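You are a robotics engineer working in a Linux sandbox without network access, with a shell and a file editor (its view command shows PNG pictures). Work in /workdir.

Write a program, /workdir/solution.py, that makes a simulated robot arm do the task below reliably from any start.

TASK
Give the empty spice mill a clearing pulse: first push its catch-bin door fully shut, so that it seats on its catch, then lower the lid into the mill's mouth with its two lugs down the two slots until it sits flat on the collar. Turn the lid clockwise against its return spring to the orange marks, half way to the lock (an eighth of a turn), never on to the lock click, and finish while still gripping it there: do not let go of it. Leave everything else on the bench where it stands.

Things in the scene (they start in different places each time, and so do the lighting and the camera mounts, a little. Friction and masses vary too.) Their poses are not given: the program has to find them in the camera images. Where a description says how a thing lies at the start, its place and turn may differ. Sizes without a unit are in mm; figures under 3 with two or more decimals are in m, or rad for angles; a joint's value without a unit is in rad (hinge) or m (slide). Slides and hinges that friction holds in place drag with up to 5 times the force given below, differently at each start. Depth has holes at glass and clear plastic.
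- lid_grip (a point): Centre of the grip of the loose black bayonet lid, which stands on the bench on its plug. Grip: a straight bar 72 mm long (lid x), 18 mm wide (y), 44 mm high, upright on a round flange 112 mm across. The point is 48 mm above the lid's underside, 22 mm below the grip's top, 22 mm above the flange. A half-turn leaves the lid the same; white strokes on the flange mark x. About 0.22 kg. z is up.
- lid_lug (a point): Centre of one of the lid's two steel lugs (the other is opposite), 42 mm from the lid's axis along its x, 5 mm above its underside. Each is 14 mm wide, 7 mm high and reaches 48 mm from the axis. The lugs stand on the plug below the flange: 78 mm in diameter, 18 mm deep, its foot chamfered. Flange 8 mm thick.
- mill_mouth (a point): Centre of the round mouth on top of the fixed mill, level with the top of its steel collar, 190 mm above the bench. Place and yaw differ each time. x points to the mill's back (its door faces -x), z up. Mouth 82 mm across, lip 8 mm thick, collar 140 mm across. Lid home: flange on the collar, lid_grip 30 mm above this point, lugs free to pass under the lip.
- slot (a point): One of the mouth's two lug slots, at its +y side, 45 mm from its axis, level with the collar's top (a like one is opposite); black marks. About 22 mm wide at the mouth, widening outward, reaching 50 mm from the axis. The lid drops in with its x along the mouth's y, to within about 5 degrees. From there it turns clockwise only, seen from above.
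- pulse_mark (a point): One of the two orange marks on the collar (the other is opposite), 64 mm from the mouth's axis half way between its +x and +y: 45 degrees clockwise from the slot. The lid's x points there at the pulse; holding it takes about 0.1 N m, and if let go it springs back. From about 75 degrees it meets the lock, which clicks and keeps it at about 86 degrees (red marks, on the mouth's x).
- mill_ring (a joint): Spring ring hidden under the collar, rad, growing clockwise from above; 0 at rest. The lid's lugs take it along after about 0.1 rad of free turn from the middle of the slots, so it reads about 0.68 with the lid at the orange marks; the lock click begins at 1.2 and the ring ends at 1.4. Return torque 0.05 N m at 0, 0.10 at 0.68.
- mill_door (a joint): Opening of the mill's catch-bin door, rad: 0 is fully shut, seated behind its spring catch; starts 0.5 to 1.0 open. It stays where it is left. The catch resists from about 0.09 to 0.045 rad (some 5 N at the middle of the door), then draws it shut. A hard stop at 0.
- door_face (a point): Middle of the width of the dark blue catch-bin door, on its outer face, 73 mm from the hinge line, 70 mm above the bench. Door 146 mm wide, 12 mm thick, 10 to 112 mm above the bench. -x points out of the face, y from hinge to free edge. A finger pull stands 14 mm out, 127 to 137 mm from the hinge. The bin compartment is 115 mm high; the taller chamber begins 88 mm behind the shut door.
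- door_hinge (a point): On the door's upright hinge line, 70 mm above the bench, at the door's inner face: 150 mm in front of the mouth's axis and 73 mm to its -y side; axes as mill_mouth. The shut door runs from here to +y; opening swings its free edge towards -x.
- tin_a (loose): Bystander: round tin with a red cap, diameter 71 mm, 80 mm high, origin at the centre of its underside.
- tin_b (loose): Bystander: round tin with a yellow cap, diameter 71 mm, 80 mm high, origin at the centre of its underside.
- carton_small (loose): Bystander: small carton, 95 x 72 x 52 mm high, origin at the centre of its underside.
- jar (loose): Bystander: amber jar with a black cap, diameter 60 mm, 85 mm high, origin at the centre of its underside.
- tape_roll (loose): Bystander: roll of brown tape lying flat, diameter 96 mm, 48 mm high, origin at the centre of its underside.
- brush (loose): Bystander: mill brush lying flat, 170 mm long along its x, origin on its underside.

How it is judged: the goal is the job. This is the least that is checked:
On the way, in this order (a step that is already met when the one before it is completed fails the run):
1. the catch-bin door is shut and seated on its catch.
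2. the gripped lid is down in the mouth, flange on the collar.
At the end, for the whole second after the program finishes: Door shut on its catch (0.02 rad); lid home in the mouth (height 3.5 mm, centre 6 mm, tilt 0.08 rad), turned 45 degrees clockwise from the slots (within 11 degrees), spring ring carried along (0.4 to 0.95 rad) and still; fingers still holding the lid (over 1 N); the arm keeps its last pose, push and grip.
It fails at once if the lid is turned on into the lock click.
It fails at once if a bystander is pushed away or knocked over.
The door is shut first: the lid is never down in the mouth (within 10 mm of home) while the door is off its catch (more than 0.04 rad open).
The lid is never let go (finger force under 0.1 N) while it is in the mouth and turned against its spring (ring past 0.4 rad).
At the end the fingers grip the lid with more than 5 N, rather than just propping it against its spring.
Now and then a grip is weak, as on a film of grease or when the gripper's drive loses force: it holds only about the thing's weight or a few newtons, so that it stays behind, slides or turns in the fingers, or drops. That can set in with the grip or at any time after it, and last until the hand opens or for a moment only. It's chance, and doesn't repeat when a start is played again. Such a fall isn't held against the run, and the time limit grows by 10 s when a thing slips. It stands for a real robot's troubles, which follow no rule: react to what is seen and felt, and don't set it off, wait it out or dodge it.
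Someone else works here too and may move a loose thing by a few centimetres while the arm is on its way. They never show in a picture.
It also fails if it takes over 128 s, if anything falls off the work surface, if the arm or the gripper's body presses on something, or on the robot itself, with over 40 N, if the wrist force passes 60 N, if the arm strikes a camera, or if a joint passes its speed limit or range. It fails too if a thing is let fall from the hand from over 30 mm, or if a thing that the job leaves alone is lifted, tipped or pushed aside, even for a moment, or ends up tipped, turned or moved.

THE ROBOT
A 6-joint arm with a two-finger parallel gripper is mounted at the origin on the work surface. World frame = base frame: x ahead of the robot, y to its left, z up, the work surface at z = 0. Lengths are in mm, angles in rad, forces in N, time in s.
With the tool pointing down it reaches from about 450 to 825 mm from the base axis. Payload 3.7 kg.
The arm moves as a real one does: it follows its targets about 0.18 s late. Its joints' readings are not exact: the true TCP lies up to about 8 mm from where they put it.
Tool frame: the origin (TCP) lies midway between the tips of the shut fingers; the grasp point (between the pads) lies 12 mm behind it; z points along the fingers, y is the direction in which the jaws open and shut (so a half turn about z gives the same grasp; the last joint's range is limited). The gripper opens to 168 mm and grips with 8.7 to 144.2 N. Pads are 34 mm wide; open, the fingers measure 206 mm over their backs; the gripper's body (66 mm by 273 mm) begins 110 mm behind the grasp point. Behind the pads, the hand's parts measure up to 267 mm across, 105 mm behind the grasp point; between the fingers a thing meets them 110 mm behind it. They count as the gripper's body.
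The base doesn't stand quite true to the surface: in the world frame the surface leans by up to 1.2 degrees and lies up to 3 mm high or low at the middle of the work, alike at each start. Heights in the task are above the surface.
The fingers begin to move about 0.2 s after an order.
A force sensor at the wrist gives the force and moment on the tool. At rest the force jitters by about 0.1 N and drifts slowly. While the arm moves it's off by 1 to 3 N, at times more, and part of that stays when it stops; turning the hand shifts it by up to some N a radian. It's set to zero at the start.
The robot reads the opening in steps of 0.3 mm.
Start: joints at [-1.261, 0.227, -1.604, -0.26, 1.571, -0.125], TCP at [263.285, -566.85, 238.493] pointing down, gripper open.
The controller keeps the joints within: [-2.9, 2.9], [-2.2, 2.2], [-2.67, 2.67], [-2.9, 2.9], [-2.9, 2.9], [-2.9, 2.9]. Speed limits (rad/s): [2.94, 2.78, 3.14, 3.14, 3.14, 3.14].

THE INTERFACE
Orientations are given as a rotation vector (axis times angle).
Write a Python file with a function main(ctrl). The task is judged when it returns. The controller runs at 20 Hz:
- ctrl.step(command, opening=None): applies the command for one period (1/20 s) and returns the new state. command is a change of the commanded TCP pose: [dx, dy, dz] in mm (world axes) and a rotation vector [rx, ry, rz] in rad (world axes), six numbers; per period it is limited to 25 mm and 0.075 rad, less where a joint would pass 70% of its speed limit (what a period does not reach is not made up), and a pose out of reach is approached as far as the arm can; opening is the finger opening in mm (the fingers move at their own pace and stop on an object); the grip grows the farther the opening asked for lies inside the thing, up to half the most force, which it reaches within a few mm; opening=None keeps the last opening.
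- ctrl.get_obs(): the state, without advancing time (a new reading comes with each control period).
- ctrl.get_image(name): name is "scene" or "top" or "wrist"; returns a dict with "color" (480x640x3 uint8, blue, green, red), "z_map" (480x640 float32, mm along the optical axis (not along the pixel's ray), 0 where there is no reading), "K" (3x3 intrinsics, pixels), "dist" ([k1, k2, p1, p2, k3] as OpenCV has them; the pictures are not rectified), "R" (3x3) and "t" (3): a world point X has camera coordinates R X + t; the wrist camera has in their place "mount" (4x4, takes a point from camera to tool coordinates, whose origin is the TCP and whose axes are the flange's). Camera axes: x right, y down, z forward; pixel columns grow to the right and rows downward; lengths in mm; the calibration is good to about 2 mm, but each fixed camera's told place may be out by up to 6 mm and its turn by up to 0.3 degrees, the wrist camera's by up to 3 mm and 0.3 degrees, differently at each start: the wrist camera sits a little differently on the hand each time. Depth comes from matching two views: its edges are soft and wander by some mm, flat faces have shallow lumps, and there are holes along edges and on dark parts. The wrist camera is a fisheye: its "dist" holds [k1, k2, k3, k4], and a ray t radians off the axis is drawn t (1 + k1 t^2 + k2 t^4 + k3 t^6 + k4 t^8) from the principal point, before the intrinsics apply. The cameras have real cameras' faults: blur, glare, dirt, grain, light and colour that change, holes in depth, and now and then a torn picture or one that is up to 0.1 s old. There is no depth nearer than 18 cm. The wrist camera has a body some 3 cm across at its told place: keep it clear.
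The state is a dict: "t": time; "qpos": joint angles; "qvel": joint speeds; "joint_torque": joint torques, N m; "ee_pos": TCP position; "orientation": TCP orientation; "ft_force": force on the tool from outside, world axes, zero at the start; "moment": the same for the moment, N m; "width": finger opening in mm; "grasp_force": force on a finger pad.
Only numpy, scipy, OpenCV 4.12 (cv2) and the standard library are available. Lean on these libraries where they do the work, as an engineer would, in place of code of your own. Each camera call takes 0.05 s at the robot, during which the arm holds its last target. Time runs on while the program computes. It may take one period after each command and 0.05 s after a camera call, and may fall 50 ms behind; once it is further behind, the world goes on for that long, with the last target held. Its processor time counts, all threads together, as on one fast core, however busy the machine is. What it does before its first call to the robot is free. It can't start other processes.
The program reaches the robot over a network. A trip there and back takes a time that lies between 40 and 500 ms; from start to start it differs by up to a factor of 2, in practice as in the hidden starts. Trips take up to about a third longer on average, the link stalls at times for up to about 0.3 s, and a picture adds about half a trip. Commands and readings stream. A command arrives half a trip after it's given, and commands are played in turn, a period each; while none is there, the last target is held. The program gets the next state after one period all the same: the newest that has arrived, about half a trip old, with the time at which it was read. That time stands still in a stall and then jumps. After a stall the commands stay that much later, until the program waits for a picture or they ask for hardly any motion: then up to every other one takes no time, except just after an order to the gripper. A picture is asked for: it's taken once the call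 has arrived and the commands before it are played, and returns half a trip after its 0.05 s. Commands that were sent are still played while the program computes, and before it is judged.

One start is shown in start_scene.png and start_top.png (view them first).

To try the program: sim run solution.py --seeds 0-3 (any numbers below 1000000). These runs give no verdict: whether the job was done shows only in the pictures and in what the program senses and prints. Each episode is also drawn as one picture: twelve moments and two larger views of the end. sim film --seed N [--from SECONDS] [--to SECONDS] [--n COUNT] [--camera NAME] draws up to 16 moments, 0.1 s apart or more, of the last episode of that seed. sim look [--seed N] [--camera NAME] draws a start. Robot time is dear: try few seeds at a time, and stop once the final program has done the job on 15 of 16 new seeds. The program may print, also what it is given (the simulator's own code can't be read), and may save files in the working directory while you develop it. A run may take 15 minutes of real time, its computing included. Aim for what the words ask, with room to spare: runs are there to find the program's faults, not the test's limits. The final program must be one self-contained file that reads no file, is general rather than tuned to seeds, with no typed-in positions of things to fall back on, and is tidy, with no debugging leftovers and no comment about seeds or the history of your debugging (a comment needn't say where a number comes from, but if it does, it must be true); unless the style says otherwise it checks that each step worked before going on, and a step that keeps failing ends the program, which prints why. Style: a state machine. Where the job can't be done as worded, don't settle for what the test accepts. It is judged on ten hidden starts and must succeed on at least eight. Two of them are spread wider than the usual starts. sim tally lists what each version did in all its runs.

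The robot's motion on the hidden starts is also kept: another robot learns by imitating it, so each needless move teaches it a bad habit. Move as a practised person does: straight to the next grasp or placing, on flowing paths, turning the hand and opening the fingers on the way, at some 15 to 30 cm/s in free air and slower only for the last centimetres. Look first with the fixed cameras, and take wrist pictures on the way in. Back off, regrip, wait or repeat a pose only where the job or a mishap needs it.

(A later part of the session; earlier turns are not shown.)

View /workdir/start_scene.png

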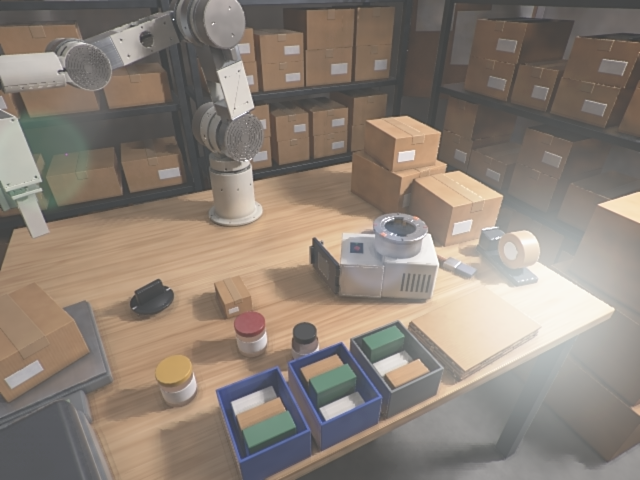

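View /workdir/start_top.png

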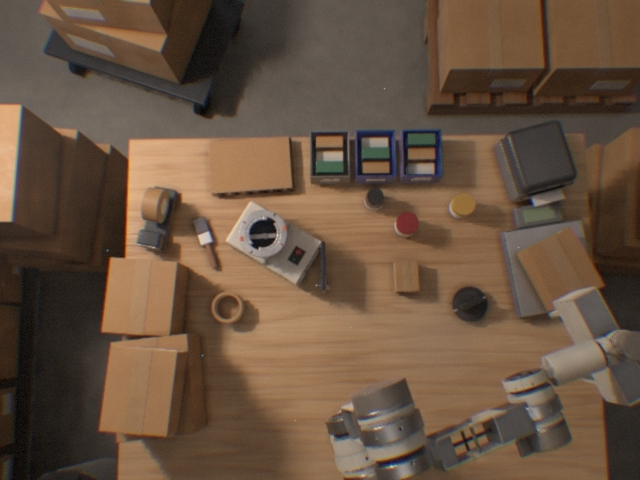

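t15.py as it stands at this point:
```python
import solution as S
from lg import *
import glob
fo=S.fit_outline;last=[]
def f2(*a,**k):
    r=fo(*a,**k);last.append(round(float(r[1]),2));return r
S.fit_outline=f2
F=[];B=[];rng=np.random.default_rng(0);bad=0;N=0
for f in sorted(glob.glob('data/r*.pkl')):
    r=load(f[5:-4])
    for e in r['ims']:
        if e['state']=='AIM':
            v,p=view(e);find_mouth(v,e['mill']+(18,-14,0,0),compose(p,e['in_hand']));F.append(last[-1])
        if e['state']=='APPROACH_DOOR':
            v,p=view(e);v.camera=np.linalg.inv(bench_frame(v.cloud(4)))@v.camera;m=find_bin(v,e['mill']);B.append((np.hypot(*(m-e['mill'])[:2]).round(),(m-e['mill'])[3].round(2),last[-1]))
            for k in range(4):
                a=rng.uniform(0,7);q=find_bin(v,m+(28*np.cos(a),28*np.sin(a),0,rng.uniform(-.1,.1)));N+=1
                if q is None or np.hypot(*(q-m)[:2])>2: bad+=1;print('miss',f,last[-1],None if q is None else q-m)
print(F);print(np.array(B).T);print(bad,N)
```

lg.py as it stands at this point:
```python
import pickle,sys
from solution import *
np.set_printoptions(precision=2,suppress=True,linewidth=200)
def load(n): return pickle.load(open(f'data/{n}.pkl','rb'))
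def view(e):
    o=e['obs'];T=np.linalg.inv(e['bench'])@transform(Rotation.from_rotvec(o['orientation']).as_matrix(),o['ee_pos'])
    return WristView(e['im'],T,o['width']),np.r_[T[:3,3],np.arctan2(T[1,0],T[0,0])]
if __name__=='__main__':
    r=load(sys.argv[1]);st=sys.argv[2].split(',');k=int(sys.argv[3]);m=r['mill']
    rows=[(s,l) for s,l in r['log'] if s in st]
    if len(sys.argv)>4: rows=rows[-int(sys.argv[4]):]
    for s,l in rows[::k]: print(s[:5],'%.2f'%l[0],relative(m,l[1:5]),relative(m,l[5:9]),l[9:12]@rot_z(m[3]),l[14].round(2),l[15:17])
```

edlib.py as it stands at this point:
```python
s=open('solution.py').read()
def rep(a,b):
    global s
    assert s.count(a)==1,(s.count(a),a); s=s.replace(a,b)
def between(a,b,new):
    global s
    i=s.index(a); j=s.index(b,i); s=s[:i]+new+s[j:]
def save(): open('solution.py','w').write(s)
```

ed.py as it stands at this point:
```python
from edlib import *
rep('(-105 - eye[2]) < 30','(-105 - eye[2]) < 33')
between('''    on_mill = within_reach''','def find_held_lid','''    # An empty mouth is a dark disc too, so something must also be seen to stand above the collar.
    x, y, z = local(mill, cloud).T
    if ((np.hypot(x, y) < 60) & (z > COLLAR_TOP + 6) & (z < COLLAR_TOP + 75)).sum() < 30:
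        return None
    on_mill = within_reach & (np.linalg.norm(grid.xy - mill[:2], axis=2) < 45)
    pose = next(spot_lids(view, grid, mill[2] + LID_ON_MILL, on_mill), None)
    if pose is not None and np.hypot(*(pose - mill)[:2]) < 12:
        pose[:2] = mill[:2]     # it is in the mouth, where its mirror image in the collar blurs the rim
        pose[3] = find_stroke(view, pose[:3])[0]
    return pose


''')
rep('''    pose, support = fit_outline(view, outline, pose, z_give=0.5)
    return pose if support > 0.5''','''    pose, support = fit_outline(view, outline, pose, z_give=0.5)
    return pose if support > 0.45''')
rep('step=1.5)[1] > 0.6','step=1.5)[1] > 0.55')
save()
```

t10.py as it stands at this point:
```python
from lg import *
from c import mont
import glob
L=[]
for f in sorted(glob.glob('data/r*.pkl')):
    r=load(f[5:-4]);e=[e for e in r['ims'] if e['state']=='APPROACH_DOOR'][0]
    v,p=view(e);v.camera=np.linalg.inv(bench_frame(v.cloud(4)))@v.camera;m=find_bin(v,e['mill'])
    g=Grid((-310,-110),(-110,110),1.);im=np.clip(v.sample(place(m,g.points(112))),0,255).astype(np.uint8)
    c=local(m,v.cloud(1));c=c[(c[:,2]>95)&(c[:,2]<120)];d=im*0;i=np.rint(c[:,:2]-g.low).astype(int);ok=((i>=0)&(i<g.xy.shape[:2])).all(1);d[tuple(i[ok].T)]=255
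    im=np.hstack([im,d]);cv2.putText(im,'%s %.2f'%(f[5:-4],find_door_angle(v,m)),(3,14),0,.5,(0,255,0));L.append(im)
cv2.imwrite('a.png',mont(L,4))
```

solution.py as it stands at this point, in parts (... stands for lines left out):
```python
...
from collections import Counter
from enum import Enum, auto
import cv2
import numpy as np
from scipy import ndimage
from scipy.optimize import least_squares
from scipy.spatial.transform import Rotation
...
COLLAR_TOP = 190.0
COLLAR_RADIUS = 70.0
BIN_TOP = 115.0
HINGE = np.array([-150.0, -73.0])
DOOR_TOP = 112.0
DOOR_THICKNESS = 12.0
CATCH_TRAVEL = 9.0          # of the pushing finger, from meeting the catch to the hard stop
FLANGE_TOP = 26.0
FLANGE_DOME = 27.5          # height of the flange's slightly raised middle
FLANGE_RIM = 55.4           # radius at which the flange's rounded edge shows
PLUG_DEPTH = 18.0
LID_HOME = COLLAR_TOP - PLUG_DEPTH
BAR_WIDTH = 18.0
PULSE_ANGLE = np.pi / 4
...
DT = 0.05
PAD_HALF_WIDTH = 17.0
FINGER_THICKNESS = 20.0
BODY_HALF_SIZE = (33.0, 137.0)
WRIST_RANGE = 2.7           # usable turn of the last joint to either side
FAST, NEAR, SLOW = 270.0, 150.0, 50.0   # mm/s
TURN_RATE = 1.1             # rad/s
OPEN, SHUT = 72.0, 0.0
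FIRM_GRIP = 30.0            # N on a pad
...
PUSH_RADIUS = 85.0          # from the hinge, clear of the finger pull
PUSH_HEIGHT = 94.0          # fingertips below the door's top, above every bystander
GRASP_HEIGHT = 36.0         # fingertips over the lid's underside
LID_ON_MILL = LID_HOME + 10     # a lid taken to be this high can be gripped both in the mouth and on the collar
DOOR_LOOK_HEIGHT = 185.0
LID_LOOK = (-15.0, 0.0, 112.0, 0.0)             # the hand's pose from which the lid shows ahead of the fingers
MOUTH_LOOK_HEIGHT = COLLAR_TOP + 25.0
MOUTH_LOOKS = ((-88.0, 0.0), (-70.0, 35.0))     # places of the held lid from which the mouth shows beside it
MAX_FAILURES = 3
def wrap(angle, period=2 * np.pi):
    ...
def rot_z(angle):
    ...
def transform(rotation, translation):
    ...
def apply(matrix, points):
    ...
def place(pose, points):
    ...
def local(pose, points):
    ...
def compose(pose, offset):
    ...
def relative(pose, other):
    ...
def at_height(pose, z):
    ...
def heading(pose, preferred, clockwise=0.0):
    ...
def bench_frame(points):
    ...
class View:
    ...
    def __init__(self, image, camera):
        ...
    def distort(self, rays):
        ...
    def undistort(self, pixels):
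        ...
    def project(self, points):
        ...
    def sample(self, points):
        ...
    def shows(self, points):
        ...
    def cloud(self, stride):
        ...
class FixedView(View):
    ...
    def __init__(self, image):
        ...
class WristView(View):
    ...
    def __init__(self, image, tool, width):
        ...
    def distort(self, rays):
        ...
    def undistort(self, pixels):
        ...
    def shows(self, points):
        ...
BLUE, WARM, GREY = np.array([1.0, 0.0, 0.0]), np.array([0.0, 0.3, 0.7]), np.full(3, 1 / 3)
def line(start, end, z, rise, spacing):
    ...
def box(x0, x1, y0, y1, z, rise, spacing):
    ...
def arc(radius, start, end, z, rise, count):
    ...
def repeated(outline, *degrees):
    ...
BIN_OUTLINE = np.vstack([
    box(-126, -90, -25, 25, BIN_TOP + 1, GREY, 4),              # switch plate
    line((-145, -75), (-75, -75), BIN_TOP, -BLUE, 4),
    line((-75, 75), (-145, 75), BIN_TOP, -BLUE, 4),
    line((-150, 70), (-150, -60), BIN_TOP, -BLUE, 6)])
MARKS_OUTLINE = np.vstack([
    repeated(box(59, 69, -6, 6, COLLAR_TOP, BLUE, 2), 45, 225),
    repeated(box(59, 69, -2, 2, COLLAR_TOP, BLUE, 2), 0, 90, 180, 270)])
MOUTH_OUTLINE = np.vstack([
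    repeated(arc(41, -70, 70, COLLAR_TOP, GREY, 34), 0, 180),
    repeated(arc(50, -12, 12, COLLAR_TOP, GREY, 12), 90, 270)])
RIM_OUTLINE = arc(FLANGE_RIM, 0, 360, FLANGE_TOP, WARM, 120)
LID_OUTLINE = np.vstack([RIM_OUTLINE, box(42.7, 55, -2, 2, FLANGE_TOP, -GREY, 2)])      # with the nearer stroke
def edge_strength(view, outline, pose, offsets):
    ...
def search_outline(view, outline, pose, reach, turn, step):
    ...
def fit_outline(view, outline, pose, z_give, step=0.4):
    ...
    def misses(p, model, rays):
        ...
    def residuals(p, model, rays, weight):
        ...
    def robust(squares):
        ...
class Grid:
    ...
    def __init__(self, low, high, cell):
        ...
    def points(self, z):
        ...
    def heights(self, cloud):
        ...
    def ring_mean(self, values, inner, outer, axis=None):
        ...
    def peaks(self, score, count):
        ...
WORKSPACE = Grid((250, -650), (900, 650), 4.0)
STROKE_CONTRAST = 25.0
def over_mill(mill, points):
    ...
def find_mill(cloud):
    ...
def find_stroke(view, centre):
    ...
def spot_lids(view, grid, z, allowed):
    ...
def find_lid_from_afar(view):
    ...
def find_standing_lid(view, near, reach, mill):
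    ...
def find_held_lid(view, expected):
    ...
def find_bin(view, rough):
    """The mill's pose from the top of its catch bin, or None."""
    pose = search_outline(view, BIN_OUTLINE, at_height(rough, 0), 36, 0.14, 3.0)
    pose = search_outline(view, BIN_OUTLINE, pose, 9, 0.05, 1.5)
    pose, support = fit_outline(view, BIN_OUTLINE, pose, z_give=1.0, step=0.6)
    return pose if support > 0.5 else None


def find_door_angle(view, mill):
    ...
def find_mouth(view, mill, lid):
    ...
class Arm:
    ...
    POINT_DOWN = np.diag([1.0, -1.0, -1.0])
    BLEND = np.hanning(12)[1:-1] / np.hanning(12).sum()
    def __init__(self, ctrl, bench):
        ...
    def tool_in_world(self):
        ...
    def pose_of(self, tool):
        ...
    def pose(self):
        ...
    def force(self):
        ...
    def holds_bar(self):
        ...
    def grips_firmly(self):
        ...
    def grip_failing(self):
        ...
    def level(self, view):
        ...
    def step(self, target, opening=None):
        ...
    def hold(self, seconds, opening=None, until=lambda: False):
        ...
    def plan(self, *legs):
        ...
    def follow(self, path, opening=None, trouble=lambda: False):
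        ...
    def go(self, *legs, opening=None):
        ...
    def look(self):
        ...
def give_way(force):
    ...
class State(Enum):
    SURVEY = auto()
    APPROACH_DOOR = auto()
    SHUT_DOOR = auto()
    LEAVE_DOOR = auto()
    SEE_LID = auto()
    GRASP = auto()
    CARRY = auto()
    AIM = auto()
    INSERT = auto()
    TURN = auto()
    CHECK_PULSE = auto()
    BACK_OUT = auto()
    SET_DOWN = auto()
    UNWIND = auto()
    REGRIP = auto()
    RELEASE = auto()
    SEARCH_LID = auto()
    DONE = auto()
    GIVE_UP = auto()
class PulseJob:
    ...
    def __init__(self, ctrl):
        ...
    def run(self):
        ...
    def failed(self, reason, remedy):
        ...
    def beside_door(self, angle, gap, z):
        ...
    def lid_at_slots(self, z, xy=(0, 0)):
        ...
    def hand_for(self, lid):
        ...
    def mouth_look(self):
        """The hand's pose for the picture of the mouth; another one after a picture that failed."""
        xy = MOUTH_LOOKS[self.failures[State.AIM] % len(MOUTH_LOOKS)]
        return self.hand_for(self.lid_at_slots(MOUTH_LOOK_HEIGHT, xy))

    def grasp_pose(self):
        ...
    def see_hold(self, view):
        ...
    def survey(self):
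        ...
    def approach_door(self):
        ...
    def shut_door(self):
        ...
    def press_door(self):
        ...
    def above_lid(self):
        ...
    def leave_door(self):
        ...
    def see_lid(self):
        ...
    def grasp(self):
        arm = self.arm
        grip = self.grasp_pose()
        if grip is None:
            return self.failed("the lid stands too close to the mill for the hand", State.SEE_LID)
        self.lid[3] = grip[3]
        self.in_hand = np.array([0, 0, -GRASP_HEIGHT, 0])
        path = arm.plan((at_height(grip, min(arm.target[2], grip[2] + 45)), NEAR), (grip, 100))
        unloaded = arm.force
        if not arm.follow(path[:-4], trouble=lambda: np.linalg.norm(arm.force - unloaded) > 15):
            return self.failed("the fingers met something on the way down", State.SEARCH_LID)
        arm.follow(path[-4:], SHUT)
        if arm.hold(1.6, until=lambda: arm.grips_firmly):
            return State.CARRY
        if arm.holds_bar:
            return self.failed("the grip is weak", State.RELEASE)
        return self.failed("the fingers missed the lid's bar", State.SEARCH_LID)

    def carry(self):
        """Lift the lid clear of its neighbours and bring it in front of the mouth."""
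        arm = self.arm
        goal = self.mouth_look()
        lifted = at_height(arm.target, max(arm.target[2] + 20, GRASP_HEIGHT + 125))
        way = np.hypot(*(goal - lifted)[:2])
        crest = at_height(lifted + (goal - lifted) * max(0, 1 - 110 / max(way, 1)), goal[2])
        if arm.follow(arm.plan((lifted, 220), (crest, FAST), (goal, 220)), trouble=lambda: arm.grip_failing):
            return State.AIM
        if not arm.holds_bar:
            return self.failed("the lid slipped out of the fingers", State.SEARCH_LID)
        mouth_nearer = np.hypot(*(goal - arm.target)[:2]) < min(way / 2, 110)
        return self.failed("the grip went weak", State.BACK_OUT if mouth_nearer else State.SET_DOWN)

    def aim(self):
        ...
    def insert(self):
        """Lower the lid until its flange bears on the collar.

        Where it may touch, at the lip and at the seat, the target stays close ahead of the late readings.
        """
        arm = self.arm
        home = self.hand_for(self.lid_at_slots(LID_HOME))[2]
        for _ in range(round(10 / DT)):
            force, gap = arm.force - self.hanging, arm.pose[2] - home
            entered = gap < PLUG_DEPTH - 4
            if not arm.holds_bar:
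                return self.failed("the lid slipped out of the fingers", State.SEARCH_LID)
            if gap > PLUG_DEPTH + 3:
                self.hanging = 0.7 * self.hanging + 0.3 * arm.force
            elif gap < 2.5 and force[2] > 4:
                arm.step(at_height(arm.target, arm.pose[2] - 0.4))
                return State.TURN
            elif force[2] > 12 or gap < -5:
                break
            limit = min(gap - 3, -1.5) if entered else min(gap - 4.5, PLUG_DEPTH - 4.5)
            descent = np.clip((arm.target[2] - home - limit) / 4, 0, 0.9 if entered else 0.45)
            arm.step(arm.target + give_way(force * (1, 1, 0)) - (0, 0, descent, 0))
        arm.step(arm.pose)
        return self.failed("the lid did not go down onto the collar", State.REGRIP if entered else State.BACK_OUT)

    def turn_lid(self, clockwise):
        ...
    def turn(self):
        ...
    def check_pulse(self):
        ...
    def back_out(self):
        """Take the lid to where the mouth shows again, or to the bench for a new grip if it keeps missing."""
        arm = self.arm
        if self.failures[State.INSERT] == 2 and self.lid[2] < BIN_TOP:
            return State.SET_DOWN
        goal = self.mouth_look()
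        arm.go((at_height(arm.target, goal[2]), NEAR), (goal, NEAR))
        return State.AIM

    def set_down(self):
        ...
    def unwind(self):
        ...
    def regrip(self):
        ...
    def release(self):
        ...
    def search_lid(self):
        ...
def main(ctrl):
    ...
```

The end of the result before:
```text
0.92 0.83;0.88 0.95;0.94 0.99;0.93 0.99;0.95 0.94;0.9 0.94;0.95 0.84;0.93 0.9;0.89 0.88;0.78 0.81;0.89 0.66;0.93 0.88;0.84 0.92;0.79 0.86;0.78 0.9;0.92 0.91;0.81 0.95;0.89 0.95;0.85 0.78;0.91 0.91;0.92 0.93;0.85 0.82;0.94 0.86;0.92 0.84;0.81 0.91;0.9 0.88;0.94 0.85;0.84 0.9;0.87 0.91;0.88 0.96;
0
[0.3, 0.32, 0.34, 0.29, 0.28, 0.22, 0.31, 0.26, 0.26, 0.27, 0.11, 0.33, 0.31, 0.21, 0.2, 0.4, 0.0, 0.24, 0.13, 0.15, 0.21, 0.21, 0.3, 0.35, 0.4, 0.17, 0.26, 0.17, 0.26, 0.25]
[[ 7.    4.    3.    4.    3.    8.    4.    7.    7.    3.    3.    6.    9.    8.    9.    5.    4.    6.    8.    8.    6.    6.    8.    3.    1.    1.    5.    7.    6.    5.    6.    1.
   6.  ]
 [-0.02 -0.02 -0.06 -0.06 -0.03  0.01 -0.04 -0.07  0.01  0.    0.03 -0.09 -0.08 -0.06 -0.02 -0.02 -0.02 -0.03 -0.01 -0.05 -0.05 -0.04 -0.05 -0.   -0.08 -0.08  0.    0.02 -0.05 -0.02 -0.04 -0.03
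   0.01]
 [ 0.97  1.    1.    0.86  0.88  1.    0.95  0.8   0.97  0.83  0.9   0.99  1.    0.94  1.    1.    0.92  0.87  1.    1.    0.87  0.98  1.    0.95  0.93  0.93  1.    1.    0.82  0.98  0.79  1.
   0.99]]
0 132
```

```bash
cd /workdir; sed -i 's/at_height(rough, 0), 36, 0.14, 3.0)/at_height(rough, 0), 33, 0.18, 3.0)/' solution.py; python3 t15.py | tail -1
cat > faults.py <<'E'

_st=dict(n=0,done=False,weak=False,open=0,last=None)
_step=_Rec.step
def _fake(o):
    if _st['weak']: o=dict(o,grasp_force=min(o['grasp_force'],17.))
    return o
def _s(s,cmd,opening=None):
    name=s.job.state.name
    if opening is not None: _st['last']=opening
    if opening and opening>20: _st['weak']=False
    if name==WHEN and not _st['done']:
        _st['n']+=1
        if _st['n']==STEP:
            _st['done']=True
            if KIND=='weak': _st['weak']=True
            if KIND=='open': _st['open']=12
    if _st['open']:
        _st['open']-=1; opening=24 if _st['open'] else _st['last']
    return _fake(_step(s,cmd,opening))
_Rec.step=_s
_Rec.get_obs=lambda s:_fake(s.c.get_obs())
if KIND=='aim':
    _fm=find_mouth
    def find_mouth(*a):
        m=_fm(*a)
        if not _st['done']: _st['done']=True; m=m+(STEP,0,0,0)
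        return m
E
mk(){ (cat solution.py devtail.py; echo "KIND,WHEN,STEP='$2','$3',$4"; cat faults.py) > f_$1.py; sim run f_$1.py --seeds $5 > f_$1.txt; }
mk behind open CARRY 1 31 & mk weakturn weak TURN 8 32 & mk dropin open INSERT 12 33 & mk aim aim X 6 34 & wait
mk weaklate weak CARRY 48 35 & mk drop open CARRY 28 36 & mk weakearly weak CARRY 14 37 & mk aim3 aim X 3 38 & wait
for f in behind weakturn dropin aim weaklate drop weakearly aim3; do echo "=== $f"; grep -v -e drawn -e '^1 run' f_$f.txt; done
```

```text
0 132
=== behind
seed 31: ran (31.27 s, 0.28 s of it while the program computed)
  peaks (forces smoothed over 0.04 s; joint_speed as a share of its limit): {'wrist_N': 18.96, 'joint_speed': 0.45}; upsets: ['lid was moved 18 mm at 2.4 s']
  printed:
    CARRY: the lid slipped out of the fingers; going to SEARCH_LID.
    DONE | SURVEY 0.8, APPROACH_DOOR 4.4, SHUT_DOOR 7.9, LEAVE_DOOR 10.4, SEE_LID 11.1, GRASP 13.1, CARRY 13.8, SEARCH_LID 16.1, SEE_LID 17.0, GRASP 18.9, CARRY 21.9, AIM 24.1, INSERT 26.4, TURN 28.2, CHECK_PULSE 29.1
    mill [609.35 212.69  -2.41   0.98] door 0.8300000000000001 lid [ 433.67 -362.44    2.37    1.21] in_hand [ -1.08  -3.06 -37.03  -0.  ] support [0.76, 1.0, 0.95, 0.95, 0.38, 0.96, 0.97, 0.86]
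    end force [ 1.98  1.3  -0.32] moment [ 0.44 -0.62  0.09] grip 72.00617909431458
    data/r609_212.pkl
=== weakturn
seed 32: ran (31.52 s, 0.28 s of it while the program computed)
  peaks (forces smoothed over 0.04 s; joint_speed as a share of its limit): {'wrist_N': 15.71, 'joint_speed': 0.48}
  printed:
    CHECK_PULSE: the grip went weak; going to UNWIND.
    DONE | SURVEY 0.9, APPROACH_DOOR 4.5, SHUT_DOOR 8.6, LEAVE_DOOR 10.1, SEE_LID 11.1, GRASP 12.9, CARRY 15.2, AIM 17.3, INSERT 19.7, TURN 21.5, CHECK_PULSE 22.6, UNWIND 24.5, REGRIP 26.0, INSERT 26.6, TURN 28.3, CHECK_PULSE 29.4
    mill [557.5  256.74  -1.26   0.9 ] door 0.84 lid [553.39 -82.97   2.38   0.66] in_hand [ -0.02   0.53 -36.55  -0.  ] support [0.91, 1.0, 0.96, 0.39, 0.83, 0.84]
    end force [3.35 1.8  3.79] moment [ 0.22 -1.13  0.13] grip 72.07516193389893
    data/r557_256.pkl
=== dropin
seed 33: ran (37.2 s, 0.6 s of it while the program computed)
  peaks (forces smoothed over 0.04 s; joint_speed as a share of its limit): {'wrist_N': 25.14, 'joint_speed': 0.46}; upsets: ['lid was moved 18 mm at 10.1 s']
  printed:
    INSERT: the lid slipped out of the fingers; going to SEARCH_LID.
    DONE | SURVEY 1.1, APPROACH_DOOR 5.0, SHUT_DOOR 8.3, LEAVE_DOOR 10.4, SEE_LID 11.5, GRASP 13.5, CARRY 16.0, AIM 18.4, INSERT 19.7, SEARCH_LID 22.3, SEE_LID 23.3, GRASP 25.3, CARRY 26.2, AIM 28.7, INSERT 32.0, TURN 33.9, CHECK_PULSE 34.9
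    mill [579.47 253.64  -0.83   0.87] door 0.78 lid [578.81 254.29 179.24  -0.7 ] in_hand [  0.08   0.22 -46.15  -0.01] support [0.93, 1.0, 0.97, 0.37, 0.84, 0.84, 0.25, 0.2, 0.85, 0.94]
    end force [2.74 1.05 0.85] moment [ 0.25 -0.79  0.08] grip 72.08847999572754
    data/r579_253.pkl
=== aim
seed 34: ran (31.27 s, 0.19 s of it while the program computed)
  peaks (forces smoothed over 0.04 s; joint_speed as a share of its limit): {'wrist_N': 19.02, 'joint_speed': 0.43}
  printed:
    INSERT: the lid did not go down onto the collar; going to BACK_OUT.
    DONE | SURVEY 1.0, APPROACH_DOOR 5.0, SHUT_DOOR 9.4, LEAVE_DOOR 11.3, SEE_LID 12.3, GRASP 14.2, CARRY 16.7, AIM 19.1, INSERT 20.1, BACK_OUT 21.4, AIM 23.6, INSERT 26.2, TURN 28.0, CHECK_PULSE 29.1
    mill [545.26 281.01  -1.29   1.08] door 0.74 lid [ 443.79 -180.2     1.77    0.72] in_hand [  0.04   0.75 -36.61   0.  ] support [0.95, 1.0, 0.97, 0.5, 0.81, 0.92, 0.84, 0.85]
    end force [ 2.9 -0.7  6.9] moment [-0.35 -0.36  0.22] grip 72.12092399597168
    data/r545_281.pkl
=== weaklate
seed 35: ran (30.18 s, 0.42 s of it while the program computed)
  peaks (forces smoothed over 0.04 s; joint_speed as a share of its limit): {'wrist_N': 34.97, 'joint_speed': 0.48}; upsets: ['lid was moved 22 mm at 2.1 s']
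  printed:
    CARRY: the grip went weak; going to BACK_OUT.
    TURN: the grip went weak; going to REGRIP.
    DONE | SURVEY 1.0, APPROACH_DOOR 4.8, SHUT_DOOR 9.0, LEAVE_DOOR 11.3, SEE_LID 12.4, GRASP 14.3, CARRY 17.2, BACK_OUT 17.8, AIM 20.1, INSERT 22.9, TURN 22.9, REGRIP 24.6, INSERT 25.3, TURN 27.1, CHECK_PULSE 27.9
    mill [567.36 247.56  -2.22   1.22] door 0.55 lid [ 426.92 -369.91    1.23    1.67] in_hand [  0.04  -1.19 -35.3    0.01] support [0.86, 0.93, 0.94, 0.93, 0.87]
    end force [2.71 0.94 0.19] moment [ 0.17 -0.96  0.13] grip 72.07113862037659
    data/r567_247.pkl
=== drop
seed 36: ran (41.78 s, 0.72 s of it while the program computed)
  peaks (forces smoothed over 0.04 s; joint_speed as a share of its limit): {'wrist_N': 19.4, 'joint_speed': 0.36}
  printed:
    CARRY: the lid slipped out of the fingers; going to SEARCH_LID.
    CARRY: the grip went weak; going to SET_DOWN.
    SET_DOWN: the lid slipped out of the fingers; going to SEARCH_LID.
    DONE | SURVEY 1.2, APPROACH_DOOR 5.0, SHUT_DOOR 8.6, LEAVE_DOOR 10.8, SEE_LID 11.8, GRASP 13.8, CARRY 16.1, SEARCH_LID 19.3, SEE_LID 20.4, GRASP 22.4, CARRY 23.1, SET_DOWN 23.6, SEARCH_LID 26.3, SEE_LID 27.4, GRASP 29.5, CARRY 31.6, AIM 34.0, INSERT 36.7, TURN 38.5, CHECK_PULSE 39.5
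    mill [558.8  242.73  -2.38   0.95] door 0.84 lid [530.02 -27.87   1.02  -0.16] in_hand [ -0.53  -1.78 -36.08   0.01] support [0.94, 1.0, 0.95, 0.28, 0.92, 0.29, 0.33, 0.93, 0.38, 0.36, 0.28, 0.89, 0.36, 0.21, 0.91, 0.46, 0.4, 0.28, 0.94, 0.89]
    end force [2.78 3.27 4.36] moment [ 0.51 -0.81  0.09] grip 72.08907723426819
    data/r558_242.pkl
=== weakearly
seed 37: ran (32.89 s, 0.52 s of it while the program computed)
  peaks (forces smoothed over 0.04 s; joint_speed as a share of its limit): {'wrist_N': 12.79, 'joint_speed': 0.34}
  printed:
    CARRY: the grip went weak; going to SET_DOWN.
    DONE | SURVEY 1.0, APPROACH_DOOR 4.9, SHUT_DOOR 8.9, LEAVE_DOOR 11.6, SEE_LID 12.4, GRASP 14.3, CARRY 15.6, SET_DOWN 18.8, RELEASE 19.1, SEE_LID 20.0, GRASP 21.2, CARRY 23.5, AIM 25.7, INSERT 28.1, TURN 29.9, CHECK_PULSE 30.7
    mill [595.09 264.72  -3.43   1.1 ] door 0.65 lid [479.91 -77.77   1.77  -1.01] in_hand [  0.13   0.62 -36.52  -0.01] support [0.93, 1.0, 0.91, 0.95, 0.97, 0.23, 0.81, 0.87]
    end force [3.74 1.79 5.06] moment [ 0.07 -0.93  0.13] grip 72.10608959197998
    data/r595_264.pkl
=== aim3
seed 38: ran (30.29 s, 0.29 s of it while the program computed)
  peaks (forces smoothed over 0.04 s; joint_speed as a share of its limit): {'wrist_N': 58.38, 'joint_speed': 0.35}; upsets: ['lid was moved 34 mm at 2.6 s']
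  printed:
    INSERT: the lid did not go down onto the collar; going to BACK_OUT.
    DONE | SURVEY 1.0, APPROACH_DOOR 4.6, SHUT_DOOR 9.0, LEAVE_DOOR 10.7, SEE_LID 11.6, GRASP 13.5, CARRY 16.1, AIM 18.2, INSERT 19.5, BACK_OUT 20.7, AIM 22.9, INSERT 25.4, TURN 27.2, CHECK_PULSE 28.1
    mill [578.19 230.29  -0.8    1.07] door 0.96 lid [ 444.85 -210.02    1.69    0.18] in_hand [ -0.14  -1.12 -36.44   0.  ] support [0.94, 0.84, 0.95, 0.26, 0.92, 0.9, 0.93, 0.96]
    end force [-0.76 -2.17  5.93] moment [-0.7   0.59  0.23] grip 72.12405681610107
    data/r578_230.pkl
```

```bash
cd /workdir; python3 lg.py r578_230 INSERT,BACK_OUT 1 | head -44; echo; python3 - <<'E'
from lg import *
r=load('r558_242')
for s,x in r['log']:
    if 22.2<x[0]<24: print(s,x[[0,3,7,11,15,16]])
r=load('r567_247')
pk={}
for s,x in r['log']: pk[s]=max(pk.get(s,0),round(float(np.linalg.norm(x[9:12]))))
print(pk)
for s,x in [q for q in r['log'] if 22.2<q[1][0]<26][::2]: print(s,x[[0,3,7,9,10,11,15,16]])
E
```

```text
INSER 18.29 [  3.38  -2.38 227.54  -1.58] [-11.1   -1.44 242.49  -1.57] [ 0.73 -0.47 -1.33] -0.0 [17.81 72.08]
INSER 18.37 [  3.38  -2.38 227.09  -1.58] [ -7.07  -1.43 241.24  -1.57] [ 1.36 -0.99 -1.07] 0.01 [17.81 72.08]
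INSER 18.42 [  3.38  -2.38 226.64  -1.58] [ -1.82  -1.57 238.86  -1.57] [ 1.1  -0.5  -1.32] 0.0 [17.81 72.08]
INSER 18.47 [  3.38  -2.38 226.19  -1.58] [  0.29  -1.72 237.19  -1.57] [ 0.46 -0.39 -1.92] -0.0 [17.81 72.08]
INSER 18.53 [  3.38  -2.38 225.74  -1.58] [  1.63  -2.03 235.78  -1.57] [-0.04 -0.04 -2.4 ] 0.0 [17.81 72.08]
INSER 18.58 [  3.38  -2.38 225.29  -1.58] [  2.79  -2.71 234.43  -1.58] [ 0.12 -0.56 -1.5 ] -0.0 [17.81 72.08]
INSER 18.64 [  3.38  -2.38 224.84  -1.58] [  3.05  -2.94 233.15  -1.58] [ 0.06 -0.6  -1.45] 0.01 [17.81 72.08]
INSER 18.69 [  3.38  -2.38 224.39  -1.58] [  3.04  -2.94 231.53  -1.58] [-0.24  0.14 -1.95] 0.0 [17.81 72.08]
INSER 18.70 [  3.38  -2.38 223.94  -1.58] [  2.99  -2.88 230.34  -1.58] [-0.32 -0.04 -2.26] 0.01 [17.81 72.08]
INSER 18.75 [  3.38  -2.38 223.49  -1.58] [  2.99  -2.87 230.17  -1.58] [-0.42  0.01 -2.34] 0.0 [17.81 72.08]
INSER 18.81 [  3.38  -2.38 223.04  -1.58] [  3.01  -2.81 229.35  -1.58] [-0.31 -0.06 -2.05] -0.0 [17.81 72.08]
INSER 18.86 [  3.38  -2.38 222.59  -1.58] [  3.11  -2.78 228.7   -1.58] [-0.22 -0.02 -1.39] -0.0 [17.81 72.08]
INSER 18.93 [  3.38  -2.38 222.2   -1.58] [  3.22  -2.77 228.26  -1.58] [-0.24  0.09 -1.51] -0.01 [17.81 72.08]
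INSER 18.99 [  3.38  -2.38 221.91  -1.58] [  3.32  -2.7  227.53  -1.58] [-0.02 -0.02 -1.44] -0.01 [17.81 72.08]
INSER 19.04 [  3.38  -2.38 221.69  -1.58] [  3.35  -2.62 226.89  -1.58] [ 0.21 -0.13 -1.18] -0.01 [17.81 72.08]
INSER 19.08 [  3.38  -2.38 221.53  -1.58] [  3.35  -2.56 226.32  -1.58] [ 0.24 -0.3  -1.26] -0.01 [17.81 72.08]
INSER 19.13 [  3.38  -2.38 221.4   -1.58] [  3.36  -2.52 225.86  -1.58] [ 0.37 -0.22 -1.4 ] -0.01 [17.81 72.08]
INSER 19.18 [  3.38  -2.38 221.31  -1.58] [  3.35  -2.49 225.33  -1.58] [ 0.25 -0.26 -1.8 ] -0.0 [17.81 72.08]
INSER 19.23 [  3.38  -2.38 221.19  -1.58] [  3.36  -2.46 224.82  -1.58] [-0.16 -0.11 -1.89] -0.01 [17.81 72.08]
INSER 19.28 [  3.38  -2.38 220.97  -1.58] [  3.36  -2.45 224.33  -1.58] [-0.06 -0.19 -1.  ] 0.0 [17.81 72.08]
INSER 19.32 [  3.38  -2.38 220.69  -1.58] [  3.43  -2.51 223.99  -1.58] [-1.16  1.12  2.75] 0.02 [17.81 72.08]
INSER 19.35 [  3.38  -2.38 220.39  -1.58] [  3.54  -2.61 223.88  -1.58] [-3.95  4.27  7.49] 0.02 [17.81 72.08]
INSER 19.40 [  3.38  -2.37 220.14  -1.58] [  3.58  -2.64 223.84  -1.58] [-5.38  6.06  9.81] 0.02 [17.81 72.08]
INSER 19.47 [  3.37  -2.35 219.94  -1.58] [  3.63  -2.69 223.77  -1.58] [-8.09  8.86 13.77] 0.03 [17.81 72.08]
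BACK_ 19.52 [  3.63  -2.69 223.77  -1.58] [  3.69  -2.73 223.7   -1.58] [-11.48  12.26  19.11] 0.03 [17.81 72.08]
BACK_ 19.57 [  3.63  -2.69 223.88  -1.58] [  3.73  -2.76 223.67  -1.58] [-13.69  14.42  22.22] 0.03 [17.81 72.08]
BACK_ 19.63 [  3.63  -2.69 224.39  -1.58] [  3.76  -2.78 223.64  -1.58] [-15.8   16.29  24.95] 0.04 [17.81 72.09]
BACK_ 19.68 [  3.63  -2.69 225.67  -1.58] [  3.8   -2.8  223.6   -1.58] [-18.42  18.96  28.8 ] 0.05 [17.81 72.09]
BACK_ 19.72 [  3.58  -2.69 228.04  -1.58] [  3.82  -2.82 223.57  -1.58] [-20.61  21.14  31.78] 0.05 [17.81 72.09]
BACK_ 19.77 [  3.3   -2.69 231.51  -1.58] [  3.84  -2.83 223.55  -1.58] [-22.4   23.1   34.63] 0.06 [17.81 72.1 ]
BACK_ 19.84 [  2.46  -2.68 235.75  -1.58] [  3.87  -2.86 223.52  -1.58] [-25.03  25.84  38.84] 0.07 [17.81 72.1 ]
BACK_ 19.88 [  0.69  -2.67 240.19  -1.58] [  3.9   -2.89 223.48  -1.58] [-28.6   29.03  44.07] 0.06 [17.81 72.1 ]
BACK_ 19.93 [ -2.3   -2.66 244.2   -1.58] [  3.9   -2.88 223.47  -1.58] [-27.    27.24  41.8 ] 0.0 [17.81 72.08]
BACK_ 19.97 [ -6.63  -2.64 247.26  -1.58] [  3.82  -2.8  223.54  -1.58] [-15.47  15.47  24.27] -0.01 [17.81 72.08]
BACK_ 20.02 [-12.2   -2.61 249.19  -1.58] [  3.76  -2.73 223.62  -1.58] [-9.22  8.83 13.9 ] -0.02 [17.81 72.08]
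BACK_ 20.08 [-18.75  -2.58 250.14  -1.58] [  3.67  -2.63 223.77  -1.58] [-3.42  2.96  5.07] -0.0 [17.81 72.08]
BACK_ 20.13 [-25.91  -2.54 250.47  -1.58] [  3.5   -2.43 224.1   -1.58] [ 0.15 -0.23 -1.01] 0.0 [17.81 72.08]
BACK_ 20.18 [-33.35  -2.51 250.54  -1.58] [  3.19  -2.07 224.55  -1.58] [ 0.02 -0.3  -3.07] -0.01 [17.81 72.08]
BACK_ 20.23 [-40.85  -2.47 250.54  -1.58] [  2.88  -1.72 225.99  -1.58] [ 0.72  0.22 -3.22] 0.01 [17.81 72.08]
BACK_ 20.28 [-48.35  -2.44 250.54  -1.58] [  2.52  -1.64 228.82  -1.58] [ 0.77 -0.21 -3.5 ] 0.01 [17.81 72.08]
BACK_ 20.32 [-55.78  -2.4  250.54  -1.58] [  1.76  -1.81 232.8   -1.58] [ 0.66  0.42 -2.48] 0.0 [17.81 72.08]
BACK_ 20.37 [-62.91  -2.37 250.54  -1.58] [  0.85  -2.   235.77  -1.57] [ 1.09 -0.02 -2.11] 0.01 [17.81 72.08]
BACK_ 20.43 [-69.38  -2.34 250.54  -1.58] [ -1.39  -2.31 240.19  -1.57] [ 1.13 -0.45 -1.38] 0.01 [17.81 72.08]
BACK_ 20.48 [-74.85  -2.31 250.54  -1.58] [ -5.94  -3.   245.78  -1.57] [ 1.46 -0.73 -0.71] 0.01 [17.81 72.08]

GRASP [22.21 36.63 37.73 -0.11 43.59  0.  ]
GRASP [22.26 36.63 37.9   0.11 35.92  0.  ]
GRASP [22.29 36.63 37.89  0.18 30.7   0.  ]
GRASP [22.34 36.63 37.83 -0.05 23.02  0.  ]
GRASP [22.39 36.63 37.65 -0.25 17.81 72.09]
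CARRY [22.46 36.63 37.54  5.19 17.81 72.1 ]
CARRY [22.51 36.79 37.53  7.47 17.81 72.1 ]
CARRY [22.54 37.53 37.53  7.27 17.81 72.1 ]
CARRY [22.59 39.42 37.53  7.27 17.81 22.92]
CARRY [22.64 42.96 37.51  2.36 18.11  9.81]
CARRY [22.7  48.46 37.42  1.04 18.11  8.86]
CARRY [22.75 55.92 37.28  0.58 18.11  8.79]
CARRY [22.8  65.03 37.16  0.64 18.11  8.78]
CARRY [22.85 75.29 37.08  0.69 18.11  8.78]
CARRY [22.9  86.13 36.99  0.64 18.11  8.78]
CARRY [22.93 97.13 36.96  0.4  18.11  8.78]
CARRY [ 22.96 105.93  36.95   0.9   18.11   8.78]
CARRY [ 23.01 112.52  36.83   0.34  18.11   8.78]
CARRY [ 23.05 116.92  36.76  -0.92  18.11   8.78]
SET_DOWN [ 23.07 119.11  37.19  -2.26  18.11   8.78]
SET_DOWN [ 23.12 118.97  37.82  -3.01  18.11   8.78]
SET_DOWN [ 23.23 118.3   40.45  -4.24  18.11   8.78]
SET_DOWN [ 23.27 116.59  52.1   -3.18  17.81   8.78]
SET_DOWN [ 23.35 113.38  60.55  -3.15  13.81   0.  ]
SET_DOWN [ 23.4  108.5   75.55  -1.32   4.91   0.  ]
SET_DOWN [ 23.46 103.52  86.42   0.2    1.53   0.  ]
SET_DOWN [23.51 99.54 98.44  0.74  0.61  0.  ]
SET_DOWN [ 23.56  96.81 107.06   1.47   0.31   0.  ]
SEARCH_LID [ 23.6   95.45 113.47   1.74   0.31   0.  ]
SEARCH_LID [ 23.65  95.59 116.97   2.4    0.31   0.  ]
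SEARCH_LID [ 23.7   96.27 118.87   1.88   0.31   0.  ]
SEARCH_LID [ 23.75  97.98 118.66   0.2    0.31   0.  ]
SEARCH_LID [ 23.8  101.2  117.39   0.56   0.31   0.  ]
SEARCH_LID [ 23.85 106.2  115.16   1.06   0.31   0.  ]
SEARCH_LID [ 23.9  112.98 111.61   0.67   0.31   0.  ]
SEARCH_LID [ 23.94 121.27 106.98   0.34   0.31   0.  ]
SEARCH_LID [ 23.99 130.51 102.91  -0.75   0.31   0.  ]
{'APPROACH_DOOR': 3, 'SHUT_DOOR': 8, 'LEAVE_DOOR': 7, 'SEE_LID': 2, 'GRASP': 2, 'CARRY': 7, 'BACK_OUT': 4, 'AIM': 3, 'INSERT': 7, 'REGRIP': 26, 'TURN': 35, 'CHECK_PULSE': 3, 'DONE': 3}
INSERT [ 22.23 205.51 211.18   0.25  -0.35  -1.8   17.81  71.97]
INSERT [ 22.29 205.26 209.86   0.43  -0.37  -1.39  17.81  71.97]
INSERT [ 22.42 205.12 208.29   0.61  -0.61  -1.95  17.81  71.97]
INSERT [ 22.45 204.87 206.94   0.06  -0.42  -2.24  17.81  71.97]
INSERT [ 22.63 204.44 206.43   0.19  -0.07  -1.97  17.81  71.97]
INSERT [ 22.73 203.84 205.72   0.24  -0.18  -2.    17.81  71.97]
INSERT [ 22.81 203.32 205.53   0.39  -0.24  -1.42  17.81  71.97]
INSERT [ 22.92 202.97 205.49  -0.64  -0.22   1.38  17.81  71.97]
REGRIP [ 22.99 205.08 205.47  -1.26  -0.43   3.8   17.81  71.97]
REGRIP [ 23.11 205.08 205.46  -2.45  -0.67   8.77  17.81  71.98]
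REGRIP [ 23.23 205.08 205.44  -9.28  -3.61  17.13  17.81  71.99]
REGRIP [ 23.32 205.08 205.43 -13.45  -5.43  22.11  17.81  71.99]
REGRIP [ 23.42 205.08 205.43  -7.91  -3.34  19.35  17.81  71.99]
REGRIP [ 23.48 205.08 205.45  -2.15  -1.92  12.68  18.11  15.39]
REGRIP [ 23.62 205.08 204.81   0.01   0.07  -0.32  28.86   0.  ]
REGRIP [ 23.71 205.08 204.61   0.14   0.07   0.3   29.78   0.  ]
REGRIP [ 23.81 205.08 204.52  -0.06   0.27   0.09  30.09   0.  ]
REGRIP [ 23.9  205.08 204.5    0.19   0.2   -0.02  30.09   0.  ]
REGRIP [ 24.01 205.08 204.74   0.01   0.03   0.16  30.09   0.  ]
REGRIP [ 24.09 205.08 204.81   0.17   0.1    0.11  30.09   0.  ]
REGRIP [ 24.23 205.08 204.88   0.04   0.03   0.17  30.09   0.  ]
REGRIP [ 24.3  205.08 204.91   0.07   0.11   0.32  30.09   0.  ]
REGRIP [ 24.43 205.08 204.93  -0.16  -0.23   0.02  30.09   0.  ]
REGRIP [ 24.52 205.08 204.94  -0.    -0.18   0.22  24.87   0.  ]
REGRIP [ 24.59 205.08 205.03   0.76   6.48   2.03  17.81  72.07]
INSERT [ 24.67 204.33 205.12  -0.05  -0.49  -0.24  17.81  72.07]
INSERT [ 24.8  203.37 205.13   0.24  -0.    -0.73  17.81  72.07]
INSERT [ 24.93 202.82 205.13   0.29  -0.16  -0.72  17.81  72.07]
INSERT [ 25.02 202.52 205.13   0.21  -0.    -0.89  17.81  72.07]
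INSERT [ 25.09 202.35 205.15  -0.08  -0.33  -1.84  17.81  72.07]
INSERT [ 25.21 202.27 205.24  -1.05  -0.83  -0.89  17.81  72.11]
TURN [ 25.32 204.65 205.    -9.59  -4.43  13.44  17.81  72.15]
TURN [ 25.4  204.71 204.98 -16.51  -6.32  20.2   17.81  72.15]
TURN [ 25.52 204.81 204.98 -19.97  -7.25  23.77  17.81  72.16]
TURN [ 25.63 204.95 204.97 -22.27  -7.7   26.42  17.81  72.16]
TURN [ 25.72 205.05 205.01  -5.05  -2.97  11.09  17.81  72.13]
TURN [ 25.79 205.06 205.04  -0.91  -2.55   7.28  17.81  72.11]
TURN [ 25.93 205.06 205.07   0.75  -2.09   5.41  17.81  72.08]
Exception ignored on flushing sys.stdout:
BrokenPipeError: [Errno 32] Broken pipe
```

```bash
cd /workdir; cat > ed.py <<'E'
from edlib import *
rep('entered = gap < PLUG_DEPTH - 4','entered = gap < PLUG_DEPTH - 5')
rep('elif force[2] > 12 or gap < -5','elif force[2] > 10 or gap < -5')
rep('''            limit = min(gap - 3, -1.5) if entered else min(gap - 4.5, PLUG_DEPTH - 4.5)
''','''            if force[2] > 4:
                limit = gap - 1
            else:
                limit = min(gap - 2.3, -0.8) if entered else min(gap - 3, PLUG_DEPTH - 3.5)
''')
rep('''            return State.CARRY
''','''            return State.BACK_OUT if self.lid[2] > BIN_TOP else State.CARRY
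''')
rep('max(arm.target[2] + 20, GRASP_HEIGHT + 125)','GRASP_HEIGHT + 125')
rep('arm.go((at_height(arm.target, goal[2]), NEAR), (goal, NEAR))','arm.go((at_height(arm.target, goal[2]), 70), (goal, NEAR))')
rep('''another one after a picture that failed."""
        xy = MOUTH_LOOKS[self.failures[State.AIM] % len(MOUTH_LOOKS)]''','''another one after a picture or an entry that failed."""
        xy = MOUTH_LOOKS[(self.failures[State.AIM] + self.failures[State.INSERT]) % len(MOUTH_LOOKS)]''')
save()
E
python3 ed.py; python3 - <<'E'
from lg import *
import glob
Q=[];R=[]
for f in glob.glob('data/r*.pkl'):
    r=load(f[5:-4])
    for s,x in r['log']: Q.append(x[17:23]);R.append(np.hypot(*x[1:3]))
Q=np.array(Q);print(Q.min(0),Q.max(0),min(R),max(R),Q[np.argmin(R)])
v=FixedView(r['ims'][0]['im']);g=Grid((150,-750),(950,750),3.);h=np.nan_to_num(g.heights(v.cloud(1)));h=ndimage.maximum_filter(h,2)
im=cv2.applyColorMap(np.clip(h,0,255).astype(np.uint8),cv2.COLORMAP_TURBO);im[h>145]=255
for y in range(-700,701,100): cv2.putText(im,str(y),((y+750)//3-10,10),0,.3,(255,255,255))
for x in range(200,901,100): cv2.putText(im,str(x),(250,(x-150)//3),0,.3,(255,255,255))
cv2.imwrite('a.png',cv2.resize(im,None,fx=3,fy=3,interpolation=0))
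E
```

View /workdir/a.png

```text
[-1.26 -0.43 -2.54 -1.12  1.57 -2.53] [ 0.33  0.77 -1.43 -0.11  1.6   1.9 ] 389.305070665275 713.5853137502202 [-0.03 -0.3  -2.46 -0.58  1.59 -0.77]
```

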